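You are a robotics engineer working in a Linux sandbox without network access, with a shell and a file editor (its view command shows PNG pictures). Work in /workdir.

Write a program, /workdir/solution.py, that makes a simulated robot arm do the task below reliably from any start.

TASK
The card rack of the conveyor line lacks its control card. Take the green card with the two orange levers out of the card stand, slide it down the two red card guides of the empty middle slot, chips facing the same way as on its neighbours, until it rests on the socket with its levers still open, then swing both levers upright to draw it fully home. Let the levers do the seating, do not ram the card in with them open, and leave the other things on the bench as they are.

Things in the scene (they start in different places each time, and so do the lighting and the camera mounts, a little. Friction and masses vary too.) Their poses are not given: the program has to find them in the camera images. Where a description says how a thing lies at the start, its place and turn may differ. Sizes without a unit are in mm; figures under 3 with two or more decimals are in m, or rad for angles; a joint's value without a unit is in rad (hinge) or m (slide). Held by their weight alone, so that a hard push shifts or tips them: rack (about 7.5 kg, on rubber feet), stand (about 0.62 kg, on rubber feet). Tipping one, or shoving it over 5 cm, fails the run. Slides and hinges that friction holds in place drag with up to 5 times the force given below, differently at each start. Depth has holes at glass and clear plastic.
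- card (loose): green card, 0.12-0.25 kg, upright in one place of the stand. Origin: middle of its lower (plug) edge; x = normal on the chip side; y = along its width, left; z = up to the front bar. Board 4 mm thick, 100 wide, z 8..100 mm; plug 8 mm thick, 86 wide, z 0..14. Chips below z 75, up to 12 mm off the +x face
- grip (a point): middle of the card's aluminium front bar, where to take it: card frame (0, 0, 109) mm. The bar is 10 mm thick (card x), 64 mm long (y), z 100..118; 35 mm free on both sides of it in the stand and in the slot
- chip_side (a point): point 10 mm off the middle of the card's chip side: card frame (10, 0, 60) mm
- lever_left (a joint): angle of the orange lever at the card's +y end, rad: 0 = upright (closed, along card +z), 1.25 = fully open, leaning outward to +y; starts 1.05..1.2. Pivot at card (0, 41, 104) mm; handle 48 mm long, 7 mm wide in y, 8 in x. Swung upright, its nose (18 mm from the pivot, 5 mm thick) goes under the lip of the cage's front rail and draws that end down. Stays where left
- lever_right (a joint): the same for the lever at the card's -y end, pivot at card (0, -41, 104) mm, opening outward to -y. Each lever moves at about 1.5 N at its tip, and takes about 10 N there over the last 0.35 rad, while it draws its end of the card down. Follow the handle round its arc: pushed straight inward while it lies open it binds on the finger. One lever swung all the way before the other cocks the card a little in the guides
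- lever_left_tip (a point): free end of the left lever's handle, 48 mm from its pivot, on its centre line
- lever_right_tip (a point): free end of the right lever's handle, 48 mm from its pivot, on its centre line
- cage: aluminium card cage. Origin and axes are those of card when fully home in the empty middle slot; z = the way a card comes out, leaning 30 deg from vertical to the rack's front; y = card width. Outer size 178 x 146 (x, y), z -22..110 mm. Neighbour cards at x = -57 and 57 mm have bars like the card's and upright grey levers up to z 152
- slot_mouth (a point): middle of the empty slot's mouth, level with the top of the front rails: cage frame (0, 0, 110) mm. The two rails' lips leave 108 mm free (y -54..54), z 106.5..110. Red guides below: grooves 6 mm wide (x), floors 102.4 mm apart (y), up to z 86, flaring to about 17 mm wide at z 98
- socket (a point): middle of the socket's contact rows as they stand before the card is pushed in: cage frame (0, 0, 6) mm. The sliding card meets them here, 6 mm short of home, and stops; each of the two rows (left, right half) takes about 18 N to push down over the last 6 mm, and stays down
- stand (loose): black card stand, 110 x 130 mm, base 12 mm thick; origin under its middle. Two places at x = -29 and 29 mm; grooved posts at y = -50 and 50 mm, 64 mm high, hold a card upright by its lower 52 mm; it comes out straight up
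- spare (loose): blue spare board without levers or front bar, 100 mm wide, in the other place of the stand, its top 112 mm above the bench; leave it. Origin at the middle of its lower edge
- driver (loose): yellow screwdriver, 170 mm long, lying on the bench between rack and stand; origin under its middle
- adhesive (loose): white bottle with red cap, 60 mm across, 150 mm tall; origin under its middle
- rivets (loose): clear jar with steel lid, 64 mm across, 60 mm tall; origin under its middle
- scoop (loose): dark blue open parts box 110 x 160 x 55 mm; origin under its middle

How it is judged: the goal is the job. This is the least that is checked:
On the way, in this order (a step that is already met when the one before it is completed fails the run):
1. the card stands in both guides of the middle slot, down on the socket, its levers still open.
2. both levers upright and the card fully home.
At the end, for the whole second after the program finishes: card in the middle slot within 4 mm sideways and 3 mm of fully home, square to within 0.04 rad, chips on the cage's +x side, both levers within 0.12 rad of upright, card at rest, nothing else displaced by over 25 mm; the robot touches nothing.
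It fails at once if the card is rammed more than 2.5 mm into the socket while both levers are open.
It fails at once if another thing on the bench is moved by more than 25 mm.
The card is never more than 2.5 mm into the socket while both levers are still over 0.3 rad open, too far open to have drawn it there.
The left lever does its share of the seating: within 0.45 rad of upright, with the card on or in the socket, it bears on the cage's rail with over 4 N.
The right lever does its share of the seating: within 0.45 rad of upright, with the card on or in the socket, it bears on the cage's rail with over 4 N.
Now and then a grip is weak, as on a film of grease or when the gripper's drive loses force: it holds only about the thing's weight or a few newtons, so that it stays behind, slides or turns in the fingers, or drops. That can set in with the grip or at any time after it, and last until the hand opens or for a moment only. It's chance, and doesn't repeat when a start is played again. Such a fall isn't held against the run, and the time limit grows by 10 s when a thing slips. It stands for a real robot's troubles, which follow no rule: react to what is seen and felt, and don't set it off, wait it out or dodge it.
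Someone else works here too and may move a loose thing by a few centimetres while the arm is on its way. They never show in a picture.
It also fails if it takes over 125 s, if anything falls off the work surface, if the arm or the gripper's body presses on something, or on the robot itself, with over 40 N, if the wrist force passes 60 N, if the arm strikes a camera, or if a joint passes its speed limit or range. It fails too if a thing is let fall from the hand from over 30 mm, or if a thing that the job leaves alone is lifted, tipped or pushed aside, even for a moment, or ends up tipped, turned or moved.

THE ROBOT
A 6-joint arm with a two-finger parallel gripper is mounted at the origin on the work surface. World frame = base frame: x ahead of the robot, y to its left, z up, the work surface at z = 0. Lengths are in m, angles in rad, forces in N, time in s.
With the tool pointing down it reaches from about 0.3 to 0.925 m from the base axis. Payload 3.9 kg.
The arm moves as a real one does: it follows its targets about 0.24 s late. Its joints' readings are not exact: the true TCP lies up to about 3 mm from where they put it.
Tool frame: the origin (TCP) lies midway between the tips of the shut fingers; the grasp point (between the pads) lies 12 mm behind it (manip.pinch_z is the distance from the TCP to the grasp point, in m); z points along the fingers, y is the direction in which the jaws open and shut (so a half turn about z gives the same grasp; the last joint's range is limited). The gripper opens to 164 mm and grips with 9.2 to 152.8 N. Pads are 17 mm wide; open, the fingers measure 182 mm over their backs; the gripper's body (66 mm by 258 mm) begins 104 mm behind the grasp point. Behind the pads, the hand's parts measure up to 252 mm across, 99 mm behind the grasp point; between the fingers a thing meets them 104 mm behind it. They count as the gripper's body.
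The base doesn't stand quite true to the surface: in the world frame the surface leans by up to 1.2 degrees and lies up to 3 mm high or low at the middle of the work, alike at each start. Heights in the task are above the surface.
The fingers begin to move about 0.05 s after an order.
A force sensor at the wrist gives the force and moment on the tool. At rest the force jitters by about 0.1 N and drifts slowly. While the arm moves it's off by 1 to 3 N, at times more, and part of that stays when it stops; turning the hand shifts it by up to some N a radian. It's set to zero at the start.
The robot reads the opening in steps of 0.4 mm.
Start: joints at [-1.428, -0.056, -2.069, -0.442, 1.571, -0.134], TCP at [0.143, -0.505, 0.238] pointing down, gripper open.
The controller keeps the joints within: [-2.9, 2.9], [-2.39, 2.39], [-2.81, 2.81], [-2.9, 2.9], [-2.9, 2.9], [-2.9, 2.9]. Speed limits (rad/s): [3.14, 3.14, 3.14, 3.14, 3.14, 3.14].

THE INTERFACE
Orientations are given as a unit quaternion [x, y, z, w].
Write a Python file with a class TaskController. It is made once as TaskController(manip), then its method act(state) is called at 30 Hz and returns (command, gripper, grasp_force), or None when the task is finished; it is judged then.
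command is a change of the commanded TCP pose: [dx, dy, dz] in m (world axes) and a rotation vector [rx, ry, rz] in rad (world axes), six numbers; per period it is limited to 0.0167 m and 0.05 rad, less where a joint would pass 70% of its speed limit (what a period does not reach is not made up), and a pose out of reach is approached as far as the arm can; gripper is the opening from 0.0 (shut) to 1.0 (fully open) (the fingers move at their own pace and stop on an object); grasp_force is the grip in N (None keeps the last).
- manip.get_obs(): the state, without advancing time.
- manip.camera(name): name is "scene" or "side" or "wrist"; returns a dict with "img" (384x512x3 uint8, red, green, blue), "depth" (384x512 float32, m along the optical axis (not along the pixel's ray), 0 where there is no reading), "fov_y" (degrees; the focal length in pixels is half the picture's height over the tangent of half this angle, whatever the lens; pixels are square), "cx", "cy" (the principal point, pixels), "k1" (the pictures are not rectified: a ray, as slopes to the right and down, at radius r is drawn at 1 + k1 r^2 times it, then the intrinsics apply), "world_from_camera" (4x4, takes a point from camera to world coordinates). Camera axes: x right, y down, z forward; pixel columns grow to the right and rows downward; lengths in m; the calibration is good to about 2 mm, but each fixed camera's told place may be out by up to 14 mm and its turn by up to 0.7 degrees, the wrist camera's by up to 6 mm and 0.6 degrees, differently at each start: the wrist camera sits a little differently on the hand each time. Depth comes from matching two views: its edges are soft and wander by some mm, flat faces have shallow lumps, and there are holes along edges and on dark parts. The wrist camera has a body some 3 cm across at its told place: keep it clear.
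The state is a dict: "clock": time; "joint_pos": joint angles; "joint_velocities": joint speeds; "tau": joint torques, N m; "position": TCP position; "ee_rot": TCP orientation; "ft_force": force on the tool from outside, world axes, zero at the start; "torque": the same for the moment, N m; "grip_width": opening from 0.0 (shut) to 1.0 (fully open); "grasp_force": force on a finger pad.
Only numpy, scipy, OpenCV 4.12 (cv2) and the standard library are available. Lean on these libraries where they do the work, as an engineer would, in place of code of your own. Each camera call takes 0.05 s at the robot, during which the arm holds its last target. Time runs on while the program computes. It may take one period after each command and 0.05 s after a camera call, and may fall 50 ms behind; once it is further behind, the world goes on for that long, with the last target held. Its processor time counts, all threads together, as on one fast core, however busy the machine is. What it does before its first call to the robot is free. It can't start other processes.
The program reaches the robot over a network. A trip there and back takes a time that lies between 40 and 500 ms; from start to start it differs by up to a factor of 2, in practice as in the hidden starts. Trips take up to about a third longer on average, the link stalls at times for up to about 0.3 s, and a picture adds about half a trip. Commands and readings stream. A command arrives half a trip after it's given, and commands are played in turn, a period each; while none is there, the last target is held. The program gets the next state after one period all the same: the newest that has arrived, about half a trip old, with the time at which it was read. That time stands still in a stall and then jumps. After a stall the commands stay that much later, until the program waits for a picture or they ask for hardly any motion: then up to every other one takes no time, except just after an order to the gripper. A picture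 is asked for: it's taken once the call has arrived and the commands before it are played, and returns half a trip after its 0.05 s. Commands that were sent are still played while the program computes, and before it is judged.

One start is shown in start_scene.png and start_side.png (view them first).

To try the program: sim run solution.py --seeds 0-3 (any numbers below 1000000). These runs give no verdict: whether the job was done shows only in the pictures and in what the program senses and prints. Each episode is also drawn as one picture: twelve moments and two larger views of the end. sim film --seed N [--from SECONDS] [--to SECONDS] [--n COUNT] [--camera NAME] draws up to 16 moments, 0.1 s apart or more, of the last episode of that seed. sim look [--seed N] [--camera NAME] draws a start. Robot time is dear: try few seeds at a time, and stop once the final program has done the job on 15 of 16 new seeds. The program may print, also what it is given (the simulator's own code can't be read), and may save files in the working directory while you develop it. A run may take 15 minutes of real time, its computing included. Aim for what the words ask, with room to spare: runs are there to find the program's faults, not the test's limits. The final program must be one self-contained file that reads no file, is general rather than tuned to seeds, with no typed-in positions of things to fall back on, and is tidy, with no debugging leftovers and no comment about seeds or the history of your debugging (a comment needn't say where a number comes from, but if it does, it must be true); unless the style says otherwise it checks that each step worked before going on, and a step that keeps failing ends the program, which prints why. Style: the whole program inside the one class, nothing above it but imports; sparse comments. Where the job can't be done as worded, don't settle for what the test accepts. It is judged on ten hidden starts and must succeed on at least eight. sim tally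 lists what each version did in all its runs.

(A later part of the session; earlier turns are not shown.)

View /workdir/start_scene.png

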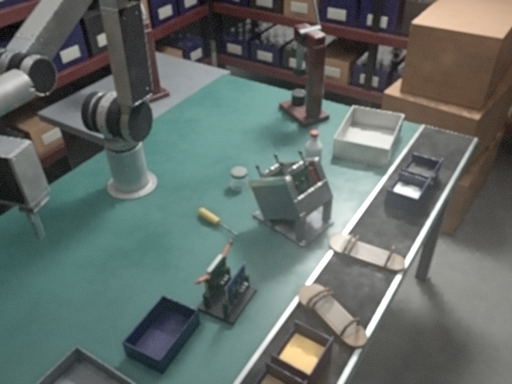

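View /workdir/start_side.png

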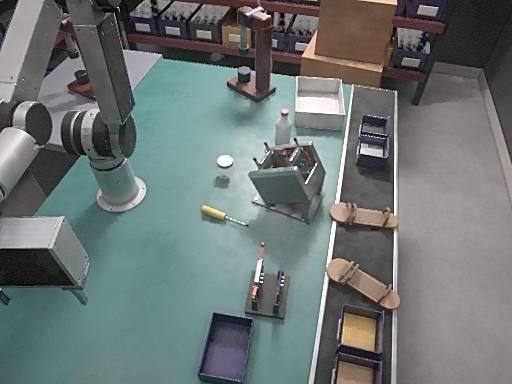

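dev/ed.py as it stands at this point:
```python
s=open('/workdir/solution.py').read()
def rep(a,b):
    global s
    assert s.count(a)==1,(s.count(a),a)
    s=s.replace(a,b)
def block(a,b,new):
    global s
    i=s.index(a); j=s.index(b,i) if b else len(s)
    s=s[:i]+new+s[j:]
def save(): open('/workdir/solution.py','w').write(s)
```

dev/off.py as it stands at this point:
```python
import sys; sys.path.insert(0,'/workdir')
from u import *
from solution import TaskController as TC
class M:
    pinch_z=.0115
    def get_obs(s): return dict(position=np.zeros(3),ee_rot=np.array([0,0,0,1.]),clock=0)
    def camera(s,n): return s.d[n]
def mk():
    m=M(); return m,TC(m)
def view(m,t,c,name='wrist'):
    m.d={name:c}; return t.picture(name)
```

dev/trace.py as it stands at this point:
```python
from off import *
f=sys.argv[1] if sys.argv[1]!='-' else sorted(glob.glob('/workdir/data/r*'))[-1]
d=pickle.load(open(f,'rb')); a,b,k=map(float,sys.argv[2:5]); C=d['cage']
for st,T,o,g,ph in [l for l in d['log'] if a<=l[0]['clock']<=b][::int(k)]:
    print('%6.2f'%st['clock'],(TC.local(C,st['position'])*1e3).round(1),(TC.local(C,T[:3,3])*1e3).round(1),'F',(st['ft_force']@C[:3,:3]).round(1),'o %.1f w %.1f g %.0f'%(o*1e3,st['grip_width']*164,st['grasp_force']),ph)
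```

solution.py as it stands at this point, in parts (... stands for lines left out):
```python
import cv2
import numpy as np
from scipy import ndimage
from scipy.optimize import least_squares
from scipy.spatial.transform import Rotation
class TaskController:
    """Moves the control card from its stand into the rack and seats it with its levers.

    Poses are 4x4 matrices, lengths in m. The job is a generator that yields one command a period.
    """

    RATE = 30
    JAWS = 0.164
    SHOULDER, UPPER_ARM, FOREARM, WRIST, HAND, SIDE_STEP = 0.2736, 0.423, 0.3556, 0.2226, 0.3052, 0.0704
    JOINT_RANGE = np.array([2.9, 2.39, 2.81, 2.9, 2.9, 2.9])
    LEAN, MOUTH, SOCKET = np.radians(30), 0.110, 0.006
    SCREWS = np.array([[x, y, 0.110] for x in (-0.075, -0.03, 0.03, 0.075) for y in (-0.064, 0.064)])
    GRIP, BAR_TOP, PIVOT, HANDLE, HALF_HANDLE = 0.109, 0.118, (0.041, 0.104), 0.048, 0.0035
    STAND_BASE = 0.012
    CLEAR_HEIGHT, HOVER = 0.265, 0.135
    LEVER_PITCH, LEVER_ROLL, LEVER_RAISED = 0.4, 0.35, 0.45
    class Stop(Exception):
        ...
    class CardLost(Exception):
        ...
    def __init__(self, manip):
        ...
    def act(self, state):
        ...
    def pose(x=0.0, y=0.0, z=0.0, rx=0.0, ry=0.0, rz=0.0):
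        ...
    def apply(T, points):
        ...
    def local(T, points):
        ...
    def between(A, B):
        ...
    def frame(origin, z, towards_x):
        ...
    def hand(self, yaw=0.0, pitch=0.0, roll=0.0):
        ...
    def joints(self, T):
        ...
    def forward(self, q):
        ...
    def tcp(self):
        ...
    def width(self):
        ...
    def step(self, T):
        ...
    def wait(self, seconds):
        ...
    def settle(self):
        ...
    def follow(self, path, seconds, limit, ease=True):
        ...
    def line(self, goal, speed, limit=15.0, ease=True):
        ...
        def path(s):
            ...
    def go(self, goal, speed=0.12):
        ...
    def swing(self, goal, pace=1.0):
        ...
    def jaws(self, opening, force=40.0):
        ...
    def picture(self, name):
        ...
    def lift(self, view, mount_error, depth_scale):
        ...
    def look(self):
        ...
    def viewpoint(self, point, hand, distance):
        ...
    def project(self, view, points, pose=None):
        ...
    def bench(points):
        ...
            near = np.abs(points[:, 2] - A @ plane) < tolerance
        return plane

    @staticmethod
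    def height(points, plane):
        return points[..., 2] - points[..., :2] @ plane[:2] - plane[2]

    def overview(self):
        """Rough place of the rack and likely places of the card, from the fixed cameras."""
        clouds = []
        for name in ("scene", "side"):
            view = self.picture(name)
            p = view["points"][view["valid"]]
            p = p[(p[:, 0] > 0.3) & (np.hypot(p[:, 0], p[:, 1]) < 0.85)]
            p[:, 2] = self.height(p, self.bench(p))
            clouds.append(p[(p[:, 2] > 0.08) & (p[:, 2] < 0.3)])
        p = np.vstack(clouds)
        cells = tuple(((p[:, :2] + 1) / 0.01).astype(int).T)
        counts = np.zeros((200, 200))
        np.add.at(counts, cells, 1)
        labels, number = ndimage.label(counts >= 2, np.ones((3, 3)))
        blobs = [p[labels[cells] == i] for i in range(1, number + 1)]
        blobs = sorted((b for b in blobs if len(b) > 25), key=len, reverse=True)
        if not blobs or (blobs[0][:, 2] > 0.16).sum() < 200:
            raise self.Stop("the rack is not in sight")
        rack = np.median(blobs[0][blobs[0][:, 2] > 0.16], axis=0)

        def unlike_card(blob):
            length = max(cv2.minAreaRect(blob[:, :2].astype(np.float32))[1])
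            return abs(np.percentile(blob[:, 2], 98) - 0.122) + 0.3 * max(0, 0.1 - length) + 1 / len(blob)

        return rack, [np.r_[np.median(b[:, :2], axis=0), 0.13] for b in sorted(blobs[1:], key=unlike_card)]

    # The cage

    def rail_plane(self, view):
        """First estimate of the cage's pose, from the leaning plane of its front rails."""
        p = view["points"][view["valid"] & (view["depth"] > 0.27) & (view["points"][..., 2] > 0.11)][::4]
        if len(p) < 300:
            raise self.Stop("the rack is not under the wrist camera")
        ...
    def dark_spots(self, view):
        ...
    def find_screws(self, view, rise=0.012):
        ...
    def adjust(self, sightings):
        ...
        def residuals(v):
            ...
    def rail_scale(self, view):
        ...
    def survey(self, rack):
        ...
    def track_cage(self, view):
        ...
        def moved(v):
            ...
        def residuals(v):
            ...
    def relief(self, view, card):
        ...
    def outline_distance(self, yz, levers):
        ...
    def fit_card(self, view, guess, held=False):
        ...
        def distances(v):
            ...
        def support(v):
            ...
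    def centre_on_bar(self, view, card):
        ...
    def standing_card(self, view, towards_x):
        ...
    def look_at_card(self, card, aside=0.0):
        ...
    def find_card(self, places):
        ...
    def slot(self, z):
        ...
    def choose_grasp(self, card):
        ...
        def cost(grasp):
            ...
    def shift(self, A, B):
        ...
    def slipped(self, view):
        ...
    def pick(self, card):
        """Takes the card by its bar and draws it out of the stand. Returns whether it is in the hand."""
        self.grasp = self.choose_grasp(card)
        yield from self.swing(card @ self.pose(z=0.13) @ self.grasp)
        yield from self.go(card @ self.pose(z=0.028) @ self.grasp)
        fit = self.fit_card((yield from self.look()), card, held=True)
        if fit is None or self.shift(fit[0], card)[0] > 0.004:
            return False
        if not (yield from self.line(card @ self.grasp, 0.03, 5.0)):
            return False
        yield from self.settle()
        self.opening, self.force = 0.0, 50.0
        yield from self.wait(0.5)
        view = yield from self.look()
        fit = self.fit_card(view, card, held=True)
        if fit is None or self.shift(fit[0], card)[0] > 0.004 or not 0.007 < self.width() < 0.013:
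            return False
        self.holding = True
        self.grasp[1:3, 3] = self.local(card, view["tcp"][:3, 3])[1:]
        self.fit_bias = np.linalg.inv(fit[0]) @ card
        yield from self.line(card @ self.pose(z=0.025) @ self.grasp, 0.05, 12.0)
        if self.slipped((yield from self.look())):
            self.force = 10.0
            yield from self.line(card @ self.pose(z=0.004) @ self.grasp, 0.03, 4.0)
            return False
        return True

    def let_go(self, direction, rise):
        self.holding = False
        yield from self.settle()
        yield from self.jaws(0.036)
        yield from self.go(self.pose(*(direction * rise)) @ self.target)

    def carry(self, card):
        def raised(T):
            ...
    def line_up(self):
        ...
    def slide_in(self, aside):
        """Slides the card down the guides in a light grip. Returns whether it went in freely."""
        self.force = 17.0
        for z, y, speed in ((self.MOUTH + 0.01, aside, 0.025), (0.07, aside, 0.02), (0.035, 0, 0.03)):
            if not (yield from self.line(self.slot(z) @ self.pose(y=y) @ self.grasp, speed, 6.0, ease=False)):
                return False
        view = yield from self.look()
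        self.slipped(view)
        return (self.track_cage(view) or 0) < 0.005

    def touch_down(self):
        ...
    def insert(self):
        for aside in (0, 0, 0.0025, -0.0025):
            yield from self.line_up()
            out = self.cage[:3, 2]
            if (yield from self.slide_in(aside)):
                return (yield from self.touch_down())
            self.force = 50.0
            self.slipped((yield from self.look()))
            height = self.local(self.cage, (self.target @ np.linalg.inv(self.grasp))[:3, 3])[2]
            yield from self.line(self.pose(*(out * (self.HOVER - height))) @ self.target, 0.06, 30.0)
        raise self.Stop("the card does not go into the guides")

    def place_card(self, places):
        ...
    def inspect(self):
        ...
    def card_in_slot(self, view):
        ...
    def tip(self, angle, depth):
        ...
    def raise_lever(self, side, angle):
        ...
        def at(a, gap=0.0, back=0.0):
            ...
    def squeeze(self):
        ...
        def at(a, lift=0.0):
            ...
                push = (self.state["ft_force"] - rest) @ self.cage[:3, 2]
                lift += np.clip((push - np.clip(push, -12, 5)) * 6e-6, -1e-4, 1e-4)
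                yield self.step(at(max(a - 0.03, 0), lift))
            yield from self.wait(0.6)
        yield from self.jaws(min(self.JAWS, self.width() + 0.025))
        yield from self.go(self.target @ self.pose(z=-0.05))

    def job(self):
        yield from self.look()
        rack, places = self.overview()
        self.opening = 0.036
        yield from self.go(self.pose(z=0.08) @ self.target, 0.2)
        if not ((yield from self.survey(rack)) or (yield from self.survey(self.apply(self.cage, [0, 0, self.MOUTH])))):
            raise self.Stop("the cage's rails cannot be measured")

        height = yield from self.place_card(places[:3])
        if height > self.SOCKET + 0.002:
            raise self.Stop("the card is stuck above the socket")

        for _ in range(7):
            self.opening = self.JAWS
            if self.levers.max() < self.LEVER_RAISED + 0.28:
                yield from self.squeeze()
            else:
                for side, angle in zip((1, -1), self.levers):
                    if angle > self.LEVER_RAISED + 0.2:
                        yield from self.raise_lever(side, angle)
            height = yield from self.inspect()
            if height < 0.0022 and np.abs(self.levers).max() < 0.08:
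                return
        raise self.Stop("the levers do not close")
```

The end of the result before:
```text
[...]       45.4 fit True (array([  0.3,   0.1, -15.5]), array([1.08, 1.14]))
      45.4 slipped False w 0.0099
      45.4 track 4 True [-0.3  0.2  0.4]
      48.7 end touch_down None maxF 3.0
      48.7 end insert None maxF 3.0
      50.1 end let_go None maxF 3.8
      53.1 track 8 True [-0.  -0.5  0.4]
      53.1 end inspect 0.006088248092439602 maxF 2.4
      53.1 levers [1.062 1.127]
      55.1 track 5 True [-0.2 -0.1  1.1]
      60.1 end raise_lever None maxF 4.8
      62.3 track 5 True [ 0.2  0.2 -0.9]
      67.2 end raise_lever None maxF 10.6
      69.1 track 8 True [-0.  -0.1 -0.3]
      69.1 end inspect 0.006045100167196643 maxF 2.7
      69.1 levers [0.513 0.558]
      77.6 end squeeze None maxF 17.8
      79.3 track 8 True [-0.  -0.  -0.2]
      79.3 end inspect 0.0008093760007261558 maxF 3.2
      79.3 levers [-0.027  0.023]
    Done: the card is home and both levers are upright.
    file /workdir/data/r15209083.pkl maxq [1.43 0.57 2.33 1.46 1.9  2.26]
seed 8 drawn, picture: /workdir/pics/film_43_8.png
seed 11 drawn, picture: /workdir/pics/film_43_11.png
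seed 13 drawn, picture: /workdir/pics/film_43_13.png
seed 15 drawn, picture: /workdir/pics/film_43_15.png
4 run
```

```bash
cd /workdir/dev; python3 - <<'E'
from ed import *
block("    def overview(self):","    # The cage",'''    def tall_points(self):
        """What the fixed cameras see standing tall within the arm's reach, with heights above the bench."""
        clouds = []
        for name in ("scene", "side"):
            view = self.picture(name)
            p = view["points"][view["valid"]]
            p = p[(p[:, 0] > 0.3) & (np.hypot(p[:, 0], p[:, 1]) < 0.85)]
            p[:, 2] = self.height(p, self.bench(p))
            clouds.append(p[(p[:, 2] > 0.08) & (p[:, 2] < 0.3)])
        return np.vstack(clouds)

    @staticmethod
    def blobs(points):
        cells = tuple(((points[:, :2] + 1) / 0.01).astype(int).T)
        counts = np.zeros((200, 200))
        np.add.at(counts, cells, 1)
        labels, number = ndimage.label(counts >= 2, np.ones((3, 3)))
        return [b for b in (points[labels[cells] == i] for i in range(1, number + 1)) if len(b) > 25]

    def rack_place(self, tall):
        top = max(self.blobs(tall), key=len, default=tall[:0])
        top = top[top[:, 2] > 0.16]
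        if len(top) < 200:
            raise self.Stop("the rack is not in sight")
        return np.median(top, axis=0)

    def stand_places(self, tall):
        """Likely places of the card's top, best first."""
        def unlike_card(blob):
            length = max(cv2.minAreaRect(blob[:, :2].astype(np.float32))[1])
            return abs(np.percentile(blob[:, 2], 98) - 0.122) + 0.3 * max(0, 0.1 - length) + 1 / len(blob)

        beside_rack = (np.abs(self.local(self.cage, tall)[:, :2]) > [0.125, 0.1]).any(1)
        blobs = sorted((b for b in self.blobs(tall[beside_rack]) if b[:, 2].max() < 0.17), key=unlike_card)
        return [np.r_[np.median(b[:, :2], axis=0), self.STAND_BASE + self.BAR_TOP] for b in blobs[:3]]

''')
rep("""            self.force = 50.0
            self.slipped((yield from self.look()))
            height""","""            self.slipped((yield from self.look()))
            self.force = 50.0
            height""")
rep("self.force = 17.0","self.force = 16.0")
block("    def job(self):",None,'''    def seat_card(self):
        squeezes = 0
        while squeezes < 3 and self.state["clock"] < self.LAST_TRY:
            self.opening = self.JAWS
            if self.levers.max() < self.LEVER_RAISED + 0.28:
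                squeezes += 1
                yield from self.squeeze()
            else:
                for side, angle in zip((1, -1), self.levers):
                    if angle > self.LEVER_RAISED + 0.2:
                        yield from self.raise_lever(side, angle)
            height = yield from self.inspect()
            if height < 0.0022 and np.abs(self.levers).max() < 0.08:
                return
        raise self.Stop("the levers do not draw the card home")

    def job(self):
        yield from self.look()
        tall = self.tall_points()
        rack = self.rack_place(tall)
        self.opening = self.AJAR
        yield from self.go(self.pose(z=0.08) @ self.target, 0.2)
        if not ((yield from self.survey(rack)) or (yield from self.survey(self.apply(self.cage, [0, 0, self.MOUTH])))):
            raise self.Stop("the cage's rails cannot be measured")
        height = yield from self.place_card(self.stand_places(tall))
        if height > self.SOCKET + 0.002:
            raise self.Stop("the card is stuck above the socket")
        yield from self.seat_card()
''')
rep("    RATE = 30\n    JAWS = 0.164\n","    RATE, LAST_TRY = 30, 116.0\n    JAWS, AJAR = 0.164, 0.036\n")
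rep("self.jaws(0.036)","self.jaws(self.AJAR)")
save()
E
cat > t8.py <<'E'
from off import *
for f in sorted(glob.glob('/workdir/data/r*')):
    d=pickle.load(open(f,'rb')); m,t=mk(); m.d={n:c for n,ph,tm,c,cg in d['pics'] if n!='wrist'}
    t.cage=[p[4] for p in d['pics'] if 'find' in p[1]][0]; tall=t.tall_points(); pl=t.stand_places(tall)
    o=f[-12:-4]+' %s %s'%(t.rack_place(tall).round(2),np.array(pl)[:,:2].round(2).tolist())
    if d['ev'] and any('carry' in l[4] for l in d['log']):
        g=[e[1] for e in d['ev'] if e[2]][1]; L=[l for l in d['log'] if 'carry' in l[4]]
        t.state=[l for l in d['log'] if 'pick' in l[4]][-1][0]; G=np.linalg.inv(g@t.pose(z=.025))@t.tcp()
        pts=np.array([[x,y,z] for x in(-.004,.014) for y in np.linspace(-.05,.05,11) for z in(0,.03)]); best=1;low=1
        for l in L:
            t.state=l[0]; w=t.apply(t.tcp()@np.linalg.inv(G),pts); p=np.abs(t.local(t.cage,w))
            best=min(best,np.linalg.norm(np.maximum(np.abs(p-[.057,.041,.13])-[.004,.004,.022],0),axis=1).min())
        o+=' card %s lever gap %.0f'%(g[:2,3].round(2),best*1e3)
    print(o)
E
python3 t8.py; cat ../solution.py
```

```text
14335916 [ 0.61 -0.24  0.18] [[0.51, 0.15], [0.67, 0.43]] card [0.52 0.15] lever gap 3
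14555624 [0.51 0.08 0.18] [[0.56, -0.22], [0.5, -0.22], [0.61, 0.46]] card [ 0.56 -0.22] lever gap 34
14607172 [ 0.59 -0.2   0.18] [[0.53, 0.2], [0.59, 0.19], [0.62, 0.38]] card [0.53 0.2 ] lever gap 28
14785915 [ 0.52 -0.07  0.18] [[0.6, 0.28], [0.51, 0.42], [0.66, 0.29]] card [0.61 0.29] lever gap 40
14879097 [ 0.58 -0.15  0.18] [[0.65, 0.1], [0.59, 0.11], [0.6, 0.42]]
14879333 [0.58 0.25 0.18] [[0.51, -0.13], [0.57, -0.12], [0.57, 0.45]]
14880066 [0.5  0.18 0.18] [[0.58, -0.18], [0.64, -0.19], [0.59, 0.38]]
14880297 [0.59 0.09 0.18] [[0.45, -0.26], [0.53, 0.39]]
14899349 [ 0.6  -0.28  0.18] [[0.47, 0.1], [0.52, 0.08], [0.56, 0.42]]
14899892 [ 0.49 -0.14  0.18] [[0.52, 0.2], [0.58, 0.19], [0.6, 0.45]]
14900804 [0.58 0.29 0.18] [[0.66, -0.17], [0.61, -0.17], [0.66, 0.43]]
14960210 [ 0.58 -0.15  0.18] [[0.65, 0.1], [0.59, 0.11], [0.6, 0.42]] card [0.66 0.09] lever gap 32
14960898 [0.5  0.18 0.18] [[0.58, -0.18], [0.64, -0.19], [0.59, 0.38]] card [ 0.57 -0.17] lever gap 31
14960962 [0.59 0.09 0.18] [[0.45, -0.26], [0.53, 0.39]] card [ 0.47 -0.26] lever gap 16
14961268 [ 0.49 -0.14  0.18] [[0.52, 0.2], [0.58, 0.19], [0.6, 0.45]] card [0.53 0.2 ] lever gap 28
15209083 [0.58 0.29 0.18] [[0.66, -0.17], [0.61, -0.17], [0.66, 0.43]] card [ 0.66 -0.17] lever gap 25
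15210214 [0.5  0.18 0.18] [[0.58, -0.18], [0.64, -0.19], [0.59, 0.38]] card [ 0.57 -0.17] lever gap 34
15210400 [0.59 0.09 0.18] [[0.45, -0.26], [0.53, 0.39]] card [ 0.47 -0.26] lever gap 18
15212794 [ 0.49 -0.14  0.18] [[0.52, 0.2], [0.58, 0.19], [0.6, 0.45]] card [0.53 0.2 ] lever gap 32
import cv2
import numpy as np
from scipy import ndimage
from scipy.optimize import least_squares
from scipy.spatial.transform import Rotation


class TaskController:
    """Moves the control card from its stand into the rack and seats it with its levers.

    Poses are 4x4 matrices, lengths in m. The job is a generator that yields one command a period.
    """

    RATE, LAST_TRY = 30, 116.0
    JAWS, AJAR = 0.164, 0.036
    SHOULDER, UPPER_ARM, FOREARM, WRIST, HAND, SIDE_STEP = 0.2736, 0.423, 0.3556, 0.2226, 0.3052, 0.0704
    JOINT_RANGE = np.array([2.9, 2.39, 2.81, 2.9, 2.9, 2.9])
    LEAN, MOUTH, SOCKET = np.radians(30), 0.110, 0.006
    SCREWS = np.array([[x, y, 0.110] for x in (-0.075, -0.03, 0.03, 0.075) for y in (-0.064, 0.064)])
    GRIP, BAR_TOP, PIVOT, HANDLE, HALF_HANDLE = 0.109, 0.118, (0.041, 0.104), 0.048, 0.0035
    STAND_BASE = 0.012
    CLEAR_HEIGHT, HOVER = 0.265, 0.135
    LEVER_PITCH, LEVER_ROLL, LEVER_RAISED = 0.4, 0.35, 0.45

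    class Stop(Exception):
        pass

    class CardLost(Exception):
        pass

    def __init__(self, manip):
        self.manip = manip
        self.state = manip.get_obs()
        self.target = self.tcp()
        self.opening, self.force = self.JAWS, 40.0
        self.mount_error, self.depth_scale = np.eye(4), 1.0
        self.mount = self.cage = self.chip_turn = self.grasp = self.fit_bias = None
        self.turn = np.pi / 2
        self.holding = False
        self.levers = np.array([1.12, 1.12])
        self.rays = {}
        self.script = self.job()

    def act(self, state):
        self.state = state
        try:
            return next(self.script), self.opening / self.JAWS, self.force
        except StopIteration:
            print("Done: the card is home and both levers are upright.")
        except self.Stop as reason:
            print("Stopped:", reason)
        return None

    # Geometry

    @staticmethod
    def pose(x=0.0, y=0.0, z=0.0, rx=0.0, ry=0.0, rz=0.0):
        T = np.eye(4)
        T[:3, :3], T[:3, 3] = Rotation.from_rotvec([rx, ry, rz]).as_matrix(), (x, y, z)
        return T

    @staticmethod
    def apply(T, points):
        return np.asarray(points) @ T[:3, :3].T + T[:3, 3]

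    @staticmethod
    def local(T, points):
        return (np.asarray(points) - T[:3, 3]) @ T[:3, :3]

    @staticmethod
    def between(A, B):
        return np.r_[B[:3, 3] - A[:3, 3], Rotation.from_matrix(B[:3, :3] @ A[:3, :3].T).as_rotvec()]

    @staticmethod
    def frame(origin, z, towards_x):
        y = np.cross(z, towards_x)
        y /= np.linalg.norm(y)
        T = np.eye(4)
        T[:3] = np.c_[np.cross(y, z), y, z, origin]
        return T

    def hand(self, yaw=0.0, pitch=0.0, roll=0.0):
        """Tool pointing along a frame's -z, tilted about its y and x, and turned about itself."""
        return self.pose(ry=pitch) @ self.pose(rx=roll) @ self.pose(rz=yaw) @ self.pose(rx=np.pi)

    def joints(self, T):
        wrist = T[:3, 3] - self.HAND * T[:3, 2]
        q1 = np.arctan2(wrist[1], wrist[0]) - np.arcsin(min(1, self.SIDE_STEP / np.hypot(*wrist[:2])))
        ahead, axis = np.array([[np.cos(q1), np.sin(q1), 0], [-np.sin(q1), np.cos(q1), 0]])
        link = np.cross(T[:3, 2], axis)
        link /= np.linalg.norm(link)
        reach = wrist - self.WRIST * link - [0, 0, self.SHOULDER]
        a, b, u, f = reach @ ahead, reach[2], self.UPPER_ARM, self.FOREARM
        q3 = -np.arccos(np.clip((a * a + b * b - u * u - f * f) / (2 * u * f), -1, 1))
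        q2 = np.arctan2(a, b) + np.arctan2(f * np.sin(q3), u + f * np.cos(q3))
        q4 = np.arctan2(link @ ahead, link[2]) - q2 + q3
        return np.array([q1, q2, q3, q4, np.arccos(-T[:3, 2] @ axis), np.arctan2(-link @ T[:3, 1], link @ T[:3, 0])])

    def forward(self, q):
        P = self.pose
        return (P(z=self.SHOULDER, rz=q[0]) @ P(y=self.SIDE_STEP, ry=q[1]) @ P(z=self.UPPER_ARM, ry=-q[2])
                @ P(z=self.FOREARM, ry=q[3]) @ P(z=self.WRIST, rz=q[4]) @ P(y=-self.HAND, ry=-q[5])
                @ P(rx=np.pi / 2) @ P(rz=np.pi / 2))

    # Motion

    def tcp(self):
        return self.pose(*self.state["position"], *Rotation.from_quat(self.state["ee_rot"]).as_rotvec())

    def width(self):
        return self.state["grip_width"] * self.JAWS

    def step(self, T):
        command, self.target = self.between(self.target, T), T
        return command

    def wait(self, seconds):
        for _ in range(round(seconds * self.RATE)):
            yield np.zeros(6)

    def settle(self):
        yield from self.wait(0.3)
        for _ in range(2 * self.RATE):
            gap = self.between(self.target, self.tcp())
            if np.abs(self.state["joint_velocities"]).max() < 0.012 and np.linalg.norm(gap[:3]) < 0.004:
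                break
            yield np.zeros(6)

    def follow(self, path, seconds, limit, ease=True):
        """Plays path(0..1). Returns False, back where it was felt, if the force changes by over limit."""
        rest = self.state["ft_force"].copy()
        count = max(int(np.ceil(seconds * self.RATE)), 6)
        for s in np.linspace(0, 1, count + 1)[1:]:
            if self.holding and self.width() < 0.005:
                raise self.CardLost
            if np.linalg.norm(self.state["ft_force"] - rest) > limit:
                yield from self.line(self.tcp(), 0.06, np.inf)
                return False
            yield self.step(path(0.5 - 0.5 * np.cos(np.pi * s) if ease else s))
        return True

    def line(self, goal, speed, limit=15.0, ease=True):
        start = self.target
        change = self.between(start, goal)

        def path(s):
            T = self.pose(0, 0, 0, *(s * change[3:])) @ start
            T[:3, 3] = start[:3, 3] + s * change[:3]
            return T

        seconds = max(np.linalg.norm(change[:3]) / speed, np.linalg.norm(change[3:]) / 0.85,
                      np.abs(self.joints(goal) - self.joints(start)).max() / 0.9)
        return (yield from self.follow(path, seconds, limit, ease))

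    def go(self, goal, speed=0.12):
        if not (yield from self.line(goal, speed)):
            raise self.Stop("the hand ran into something")

    def swing(self, goal, pace=1.0):
        """Free move, straight in joint space."""
        q0, q1 = self.joints(self.target), self.joints(goal)
        if (np.abs(q1) > self.JOINT_RANGE).any():
            raise self.Stop("a pose is outside the joints' range")
        change = self.between(self.target, goal)
        turn = np.linalg.norm(change[3:]) if abs(q1[5] - q0[5]) < 2.5 else np.abs(q1 - q0).max()
        seconds = max(np.linalg.norm(change[:3]) / 0.26, turn / 0.85, np.abs(q1 - q0).max() / 0.95, 0.6) / pace
        if not (yield from self.follow(lambda s: self.forward(q0 + s * (q1 - q0)), seconds, 20.0)):
            raise self.Stop("the arm ran into something")

    def jaws(self, opening, force=40.0):
        self.opening, self.force = opening, force
        for _ in range(3 * self.RATE):
            yield np.zeros(6)
            if abs(self.width() - opening) < 0.003:
                return
        raise self.Stop("the fingers do not open")

    # Pictures

    def picture(self, name):
        view = dict(self.manip.camera(name))
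        view["focal"] = view["depth"].shape[0] / 2 / np.tan(np.radians(view["fov_y"]) / 2)
        if name not in self.rays:
            rows, columns = np.indices(view["depth"].shape)
            K = np.array([[view["focal"], 0, view["cx"]], [0, view["focal"], view["cy"]], [0, 0, 1]])
            pixels = np.dstack([columns, rows]).reshape(-1, 1, 2).astype(np.float32)
            slopes = cv2.undistortPoints(pixels, K, np.array([view["k1"], 0, 0, 0])).reshape(*rows.shape, 2)
            self.rays[name] = np.dstack([slopes, np.ones(rows.shape)])
        view["valid"] = view["depth"] > 0.13
        view["rays"] = self.rays[name]
        return self.lift(view, self.mount_error, self.depth_scale) if name == "wrist" else self.lift(view, np.eye(4), 1)

    def lift(self, view, mount_error, depth_scale):
        view["pose"] = view["world_from_camera"] @ mount_error
        view["points"] = self.apply(view["pose"], view["rays"] * (depth_scale * view["depth"][..., None]))
        return view

    def look(self):
        yield from self.settle()
        view = self.picture("wrist")
        yield np.zeros(6)
        self.state = self.manip.get_obs()
        if self.mount is None:
            self.mount = np.linalg.inv(self.tcp()) @ view["world_from_camera"]
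        view["tcp"] = view["world_from_camera"] @ np.linalg.inv(self.mount)
        self.target = self.tcp()
        return view

    def viewpoint(self, point, hand, distance):
        """Tool pose that puts the point in the middle of the part of the picture the gripper leaves free."""
        T = hand.copy()
        T[:3, 3] = point - hand[:3, :3] @ self.apply(self.mount, [0, -0.16 * distance, distance])
        return T

    def project(self, view, points, pose=None):
        p = self.local(view["pose"] if pose is None else pose, points)
        slopes = p[..., :2] / p[..., 2:]
        bent = slopes * (1 + view["k1"] * (slopes ** 2).sum(-1, keepdims=True))
        return bent * view["focal"] + [view["cx"], view["cy"]]

    @staticmethod
    def bench(points):
        """Fits z = a x + b y + c to the work surface."""
        points = points[np.abs(points[:, 2]) < 0.04][::5]
        A = np.c_[points[:, :2], np.ones(len(points))]
        near = np.ones(len(points), bool)
        for tolerance in (0.012, 0.006, 0.004, 0.003, 0.003):
            plane = np.linalg.lstsq(A[near], points[near, 2], rcond=None)[0]
            near = np.abs(points[:, 2] - A @ plane) < tolerance
        return plane

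    @staticmethod
    def height(points, plane):
        return points[..., 2] - points[..., :2] @ plane[:2] - plane[2]

    def tall_points(self):
        """What the fixed cameras see standing tall within the arm's reach, with heights above the bench."""
        clouds = []
        for name in ("scene", "side"):
            view = self.picture(name)
            p = view["points"][view["valid"]]
            p = p[(p[:, 0] > 0.3) & (np.hypot(p[:, 0], p[:, 1]) < 0.85)]
            p[:, 2] = self.height(p, self.bench(p))
            clouds.append(p[(p[:, 2] > 0.08) & (p[:, 2] < 0.3)])
        return np.vstack(clouds)

    @staticmethod
    def blobs(points):
        cells = tuple(((points[:, :2] + 1) / 0.01).astype(int).T)
        counts = np.zeros((200, 200))
        np.add.at(counts, cells, 1)
        labels, number = ndimage.label(counts >= 2, np.ones((3, 3)))
        return [b for b in (points[labels[cells] == i] for i in range(1, number + 1)) if len(b) > 25]

    def rack_place(self, tall):
        top = max(self.blobs(tall), key=len, default=tall[:0])
        top = top[top[:, 2] > 0.16]
        if len(top) < 200:
            raise self.Stop("the rack is not in sight")
        return np.median(top, axis=0)

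    def stand_places(self, tall):
        """Likely places of the card's top, best first."""
        def unlike_card(blob):
            length = max(cv2.minAreaRect(blob[:, :2].astype(np.float32))[1])
            return abs(np.percentile(blob[:, 2], 98) - 0.122) + 0.3 * max(0, 0.1 - length) + 1 / len(blob)

        beside_rack = (np.abs(self.local(self.cage, tall)[:, :2]) > [0.125, 0.1]).any(1)
        blobs = sorted((b for b in self.blobs(tall[beside_rack]) if b[:, 2].max() < 0.17), key=unlike_card)
        return [np.r_[np.median(b[:, :2], axis=0), self.STAND_BASE + self.BAR_TOP] for b in blobs[:3]]

    # The cage

    def rail_plane(self, view):
        """First estimate of the cage's pose, from the leaning plane of its front rails."""
        p = view["points"][view["valid"] & (view["depth"] > 0.27) & (view["points"][..., 2] > 0.11)][::4]
        if len(p) < 300:
            raise self.Stop("the rack is not under the wrist camera")
        triples = p[np.random.default_rng(0).integers(len(p), size=(3000, 3))]
        normals = np.cross(triples[:, 1] - triples[:, 0], triples[:, 2] - triples[:, 0])
        normals /= np.linalg.norm(normals, axis=1, keepdims=True) + 1e-12
        leaning = np.abs(np.abs(normals[:, 2]) - np.cos(self.LEAN)) < 0.03
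        normals, origins = normals[leaning], triples[leaning, 0]
        best = (np.abs(p @ normals.T - (origins * normals).sum(1)) < 0.0015).sum(0).argmax()
        normal, origin = normals[best], origins[best]
        for _ in range(3):
            inliers = p[np.abs((p - origin) @ normal) < 0.002]
            origin = inliers.mean(0)
            normal = np.linalg.svd(inliers - origin, full_matrices=False)[2][2]
        return self.frame(origin, normal * np.sign(normal[2]), [0, 0, 1]) @ self.pose(z=-self.MOUTH)

    def dark_spots(self, view):
        """Pixels and places of small dark dots on faces that lean as the rails do."""
        grey = view["img"].mean(2).astype(np.float32)
        dark = cv2.morphologyEx(grey, cv2.MORPH_BLACKHAT, cv2.getStructuringElement(cv2.MORPH_ELLIPSE, (17, 17)))
        spots = ndimage.gaussian_laplace(grey, 2.0)
        level = self.local(self.cage, view["points"])[..., 2] - self.MOUTH
        peaks = (spots == ndimage.maximum_filter(spots, 7)) & (spots > 1.0)
        near = view["valid"] & (np.abs(level) < 0.035)
        pixels, places = [], []
        distance = ndimage.maximum_filter(np.where(near, view["depth"], 0), 5)
< truncated lines 321-498 >
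...np.linalg.svd(blob[:, :2] - centre, full_matrices=False)[2]
            low, far = np.percentile((blob[:, :2] - centre) @ axes.T, [0.5, 99.5], axis=0)
            if not (0.15 < far[0] - low[0] < 0.19 and far[1] - low[1] < 0.02):
                continue
            centre += axes[0] * (far[0] + low[0]) / 2
            normal = np.r_[axes[1], 0] * np.sign(axes[1] @ towards_x[:2])
            card = self.frame(np.r_[centre, centre @ plane[:2] + plane[2] + top], up, normal) @ self.pose(z=-self.BAR_TOP)
            card = self.centre_on_bar(view, card)
            fit = self.fit_card(view, card)
            if fit is not None:
                self.levers = fit[1]
                return card @ self.pose(z=self.local(card, self.apply(fit[0], [0, 0, self.GRIP]))[2] - self.GRIP)
        return None

    def look_at_card(self, card, aside=0.0):
        facing = card @ self.pose(rz=0 if card[:2, 0] @ card[:2, 3] > 0 else np.pi)
        goal = self.viewpoint(self.apply(card, [0, 0, self.BAR_TOP]), facing @ self.hand(self.turn), 0.38)
        yield from self.swing(self.pose(*(aside * card[:3, 0])) @ goal)
        view = yield from self.look()
        return view, self.standing_card(view, card[:3, 0])

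    def find_card(self, places):
        """Finds the card in its stand and tells its chip side."""
        for place in places:
            for turn in (self.turn, 0.0):
                yield from self.swing(self.viewpoint(place, self.hand(np.arctan2(place[1], place[0]) + turn), 0.5))
                card = self.standing_card((yield from self.look()), place)
                if card is None:
                    continue
                reliefs = []
                for side in (1, -1):
                    view, seen = yield from self.look_at_card(card, 0.13 * side)
                    card = card if seen is None else seen
                    reliefs.append(self.relief(view, card @ self.pose(rz=0 if side > 0 else np.pi)))
                view, card = yield from self.look_at_card(card)
                if card is not None and abs(reliefs[0] - reliefs[1]) > 0.02:
                    return card @ self.pose(rz=0 if reliefs[0] > reliefs[1] else np.pi)
        raise self.Stop("the card is not standing in its stand")

    def slot(self, z):
        return self.cage @ self.chip_turn @ self.pose(z=z)

    def choose_grasp(self, card):
        """Tool pose in the card's frame, leaning in the card's plane where the elbow would fold too far."""
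        body = np.mgrid[-0.033:0.034:0.033, -0.129:0.13:0.0215, -0.11:-0.24:-0.025].reshape(3, -1).T
        body = np.vstack([body, self.mount[:3, 3] + [0.02, 0, 0.02]])

        def cost(grasp):
            q = np.abs([self.joints(T @ grasp) for T in (card, self.slot(0), self.slot(0.06), self.slot(0.12), self.slot(0.17))])
            p = np.abs(self.local(self.cage, self.apply(card @ grasp, body)))
            gap = min(np.linalg.norm(np.maximum(p - box, 0), axis=1).min()
                      for box in ((0.089, 0.073, 0.110), (0.062, 0.046, 0.152)))
            lean = np.arccos(min(1, -grasp[2, 2]))
            return (lean + 0.02 * abs(self.joints(card @ grasp)[5] - self.state["joint_pos"][5]) + 5 * max(0, q[:, 2].max() - 2.68)
                    + 100 * np.maximum(0, q - self.JOINT_RANGE + 0.04).sum() + 500 * max(0, 0.015 - gap))

        return min((self.pose(z=self.GRIP - 0.001) @ self.hand(turn, 0, lean) @ self.pose(z=self.manip.pinch_z)
                    for turn in (np.pi / 2, -np.pi / 2) for lean in np.arange(-0.8, 0.81, 0.05)), key=cost)

    def shift(self, A, B):
        """How far the card's grip point and its lower edge lie apart between two poses."""
        marks = [[0, 0, self.GRIP], [0, 0, 0]]
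        return np.linalg.norm(self.apply(A, marks) - self.apply(B, marks), axis=1)

    def slipped(self, view):
        """Tells whether the card has moved in the fingers, and keeps track of where it now is."""
        if self.width() < 0.005:
            raise self.CardLost
        expected = view["tcp"] @ np.linalg.inv(self.grasp)
        fit = self.fit_card(view, expected, held=True)
        if fit is None:
            return True
        card = fit[0] @ self.fit_bias
        if (self.shift(card, expected) < [0.002, 0.004]).all():
            return False
        self.grasp = np.linalg.inv(card) @ view["tcp"]
        return True

    def pick(self, card):
        """Takes the card by its bar and draws it out of the stand. Returns whether it is in the hand."""
        self.grasp = self.choose_grasp(card)
        yield from self.swing(card @ self.pose(z=0.13) @ self.grasp)
        yield from self.go(card @ self.pose(z=0.028) @ self.grasp)
        fit = self.fit_card((yield from self.look()), card, held=True)
        if fit is None or self.shift(fit[0], card)[0] > 0.004:
            return False
        if not (yield from self.line(card @ self.grasp, 0.03, 5.0)):
            return False
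        yield from self.settle()
        self.opening, self.force = 0.0, 50.0
        yield from self.wait(0.5)
        view = yield from self.look()
        fit = self.fit_card(view, card, held=True)
        if fit is None or self.shift(fit[0], card)[0] > 0.004 or not 0.007 < self.width() < 0.013:
            return False
        self.holding = True
        self.grasp[1:3, 3] = self.local(card, view["tcp"][:3, 3])[1:]
        self.fit_bias = np.linalg.inv(fit[0]) @ card
        yield from self.line(card @ self.pose(z=0.025) @ self.grasp, 0.05, 12.0)
        if self.slipped((yield from self.look())):
            self.force = 10.0
            yield from self.line(card @ self.pose(z=0.004) @ self.grasp, 0.03, 4.0)
            return False
        return True

    def let_go(self, direction, rise):
        self.holding = False
        yield from self.settle()
        yield from self.jaws(self.AJAR)
        yield from self.go(self.pose(*(direction * rise)) @ self.target)

    def carry(self, card):
        def raised(T):
            return max(0, self.CLEAR_HEIGHT - (T @ np.linalg.inv(self.grasp))[2, 3])

        above = self.slot(self.HOVER + 0.035) @ self.grasp
        yield from self.go(self.pose(*(card[:3, 2] * raised(self.target))) @ self.target, 0.16)
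        yield from self.swing(self.pose(z=raised(above)) @ above, 0.85)
        yield from self.go(above)
        yield from self.go(self.slot(self.HOVER) @ self.grasp, 0.1)

    def line_up(self):
        """Holds the card over the mouth, wherever the rack and the card in the fingers now are."""
        for _ in range(4):
            view = yield from self.look()
            moved = self.track_cage(view)
            self.slipped(view)
            if moved is None:
                yield from self.go(self.pose(*(0.03 * self.cage[:3, 2])) @ self.target)
            elif moved > 0.005:
                yield from self.go(self.slot(self.HOVER) @ self.grasp, 0.08)
            else:
                return
        raise self.Stop("the slot is not seen from above")

    def slide_in(self, aside):
        """Slides the card down the guides in a light grip. Returns whether it went in freely."""
        self.force = 16.0
        for z, y, speed in ((self.MOUTH + 0.01, aside, 0.025), (0.07, aside, 0.02), (0.035, 0, 0.03)):
            if not (yield from self.line(self.slot(z) @ self.pose(y=y) @ self.grasp, speed, 6.0, ease=False)):
                return False
        view = yield from self.look()
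        self.slipped(view)
        return (self.track_cage(view) or 0) < 0.005

    def touch_down(self):
        """Sets the card on the socket, in a grip that slips before the socket gives."""
        self.force = 13.0
        free = self.state["ft_force"].copy()
        yield from self.line(self.slot(self.SOCKET + 0.002) @ self.grasp, 0.016, 4.0)
        yield from self.settle()
        if (self.state["ft_force"] - free) @ self.cage[:3, 2] < 2.0:
            yield from self.line(self.slot(self.SOCKET) @ self.grasp, 0.002, 2.0, ease=False)

    def insert(self):
        for aside in (0, 0, 0.0025, -0.0025):
            yield from self.line_up()
            out = self.cage[:3, 2]
            if (yield from self.slide_in(aside)):
                return (yield from self.touch_down())
            self.slipped((yield from self.look()))
            self.force = 50.0
            height = self.local(self.cage, (self.target @ np.linalg.inv(self.grasp))[:3, 3])[2]
            yield from self.line(self.pose(*(out * (self.HOVER - height))) @ self.target, 0.06, 30.0)
        raise self.Stop("the card does not go into the guides")

    def place_card(self, places):
        """Brings the card from the stand onto the socket. Returns its height above home."""
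        card = yield from self.find_card(places)
        for _ in range(4):
            at_slot = False
            try:
                if (yield from self.pick(card)):
                    yield from self.carry(card)
                    at_slot = True
                    yield from self.insert()
            except self.CardLost:
                self.holding = False
                at_slot = np.linalg.norm(self.local(self.cage, self.state["position"])[:2]) < 0.06
                yield from self.line(self.tcp(), 0.1, np.inf)
            yield from self.let_go((self.cage if at_slot else card)[:3, 2], 0.075 if at_slot else 0.12)
            if at_slot:
                return (yield from self.inspect())
            _, seen = yield from self.look_at_card(card)
            card = seen if seen is not None else (yield from self.find_card([self.apply(card, [0, 0, self.BAR_TOP])]))
        raise self.Stop("the card keeps slipping from the hand")

    # The levers

    def inspect(self):
        """Measures the levers' angles and returns the card's height above home."""
        middle = self.apply(self.cage, [0, 0, 0.125])
        yield from self.go(self.viewpoint(middle, self.cage @ self.hand(0, self.LEVER_PITCH), 0.35), 0.2)
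        for _ in range(3):
            view = yield from self.look()
            self.track_cage(view)
            height = self.card_in_slot(view)
            if height is not None:
                return height
        raise self.Stop("the card is not seen in its slot")

    def card_in_slot(self, view):
        x, y, z = self.local(self.cage, view["points"][view["valid"]]).T
        in_slot = (np.abs(x) < 0.0035) & (z > self.MOUTH + 0.003) & (z < 0.19)
        bar = z[in_slot & (np.abs(y) < 0.025)]
        if len(bar) < 60:
            return None
        height = np.median(bar) - self.BAR_TOP
        for i, side in enumerate((1, -1)):
            out, up = side * y[in_slot] - self.PIVOT[0], z[in_slot] - height - self.PIVOT[1]
            tip = (np.abs(np.hypot(out, up) - self.HANDLE + 0.002) < 0.004) & (out > -0.012) & (up > 0.01)
            if tip.sum() < 4:
                return None
            # The points lie on the handle's upper face, which is off its centre line when it leans.
            self.levers[i] = 1.05 * np.median(np.arctan2(out[tip], up[tip]))
        return height

    def tip(self, angle, depth):
        """Outer corner of a lever's tip: distance from the middle and height in the cage."""
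        s, c = np.sin(angle), np.cos(angle)
        return (self.PIVOT[0] + self.HANDLE * s + self.HALF_HANDLE * c,
                self.PIVOT[1] + depth + self.HANDLE * c - self.HALF_HANDLE * s)

    def raise_lever(self, side, angle):
        """Hooks one finger of the open hand under a lever's tip and follows it round its arc."""
        hand = self.hand(0, self.LEVER_PITCH, -side * self.LEVER_ROLL)

        def at(a, gap=0.0, back=0.0):
            y, z = self.tip(a, self.SOCKET)
            return self.cage @ self.pose(0, side * y, z) @ hand @ self.pose(
                y=side * (self.JAWS / 2 - gap), z=self.manip.pinch_z - back)

        yield from self.go(at(angle, 0.006, 0.05))
        yield from self.jaws(self.JAWS)
        self.track_cage((yield from self.look()))
        yield from self.go(at(angle, 0.006, 0.04))
        if (yield from self.line(at(angle, 0.006), 0.05, 8.0)):
            yield from self.line(at(angle), 0.015, 25.0)
            yield from self.follow(lambda s: at(angle + s * (self.LEVER_RAISED - angle)), 2.5, 30.0)
        yield from self.settle()
        yield from self.line(self.target @ self.pose(y=-side * 0.005), 0.03, 50.0)
        yield from self.line(self.target @ self.pose(z=-0.04), 0.1, 50.0)

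    def squeeze(self):
        """Closes both levers at once between the fingers, the hand following the height of their tips."""
        hand = self.hand(0, self.LEVER_PITCH)
        start = max(*self.levers, 0.3) + 0.08

        def at(a, lift=0.0):
            depth = min(self.SOCKET, 0.02 * a)
            return self.cage @ self.pose(z=self.tip(a, depth)[1] + lift) @ hand @ self.pose(z=self.manip.pinch_z - 0.003)

        yield from self.go(at(start, 0.035))
        yield from self.jaws(self.JAWS)
        if (yield from self.line(at(start), 0.05, 8.0)):
            self.opening, self.force = 2 * self.tip(start, 0)[0], 110.0
            yield from self.settle()
            rest, lift = self.state["ft_force"].copy(), 0.0
            for a in np.arange(start, -0.045, -0.005):
                # The arm lags the fingers, so it is sent ahead; it also yields along the slot.
                self.opening = 2 * self.tip(a, 0)[0]
                push = (self.state["ft_force"] - rest) @ self.cage[:3, 2]
                lift += np.clip((push - np.clip(push, -12, 5)) * 6e-6, -1e-4, 1e-4)
                yield self.step(at(max(a - 0.03, 0), lift))
            yield from self.wait(0.6)
        yield from self.jaws(min(self.JAWS, self.width() + 0.025))
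        yield from self.go(self.target @ self.pose(z=-0.05))

    def seat_card(self):
        squeezes = 0
        while squeezes < 3 and self.state["clock"] < self.LAST_TRY:
            self.opening = self.JAWS
            if self.levers.max() < self.LEVER_RAISED + 0.28:
                squeezes += 1
                yield from self.squeeze()
            else:
                for side, angle in zip((1, -1), self.levers):
                    if angle > self.LEVER_RAISED + 0.2:
                        yield from self.raise_lever(side, angle)
            height = yield from self.inspect()
            if height < 0.0022 and np.abs(self.levers).max() < 0.08:
                return
        raise self.Stop("the levers do not draw the card home")

    def job(self):
        yield from self.look()
        tall = self.tall_points()
        rack = self.rack_place(tall)
        self.opening = self.AJAR
        yield from self.go(self.pose(z=0.08) @ self.target, 0.2)
        if not ((yield from self.survey(rack)) or (yield from self.survey(self.apply(self.cage, [0, 0, self.MOUTH])))):
            raise self.Stop("the cage's rails cannot be measured")
        height = yield from self.place_card(self.stand_places(tall))
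        if height > self.SOCKET + 0.002:
            raise self.Stop("the card is stuck above the socket")
        yield from self.seat_card()
```

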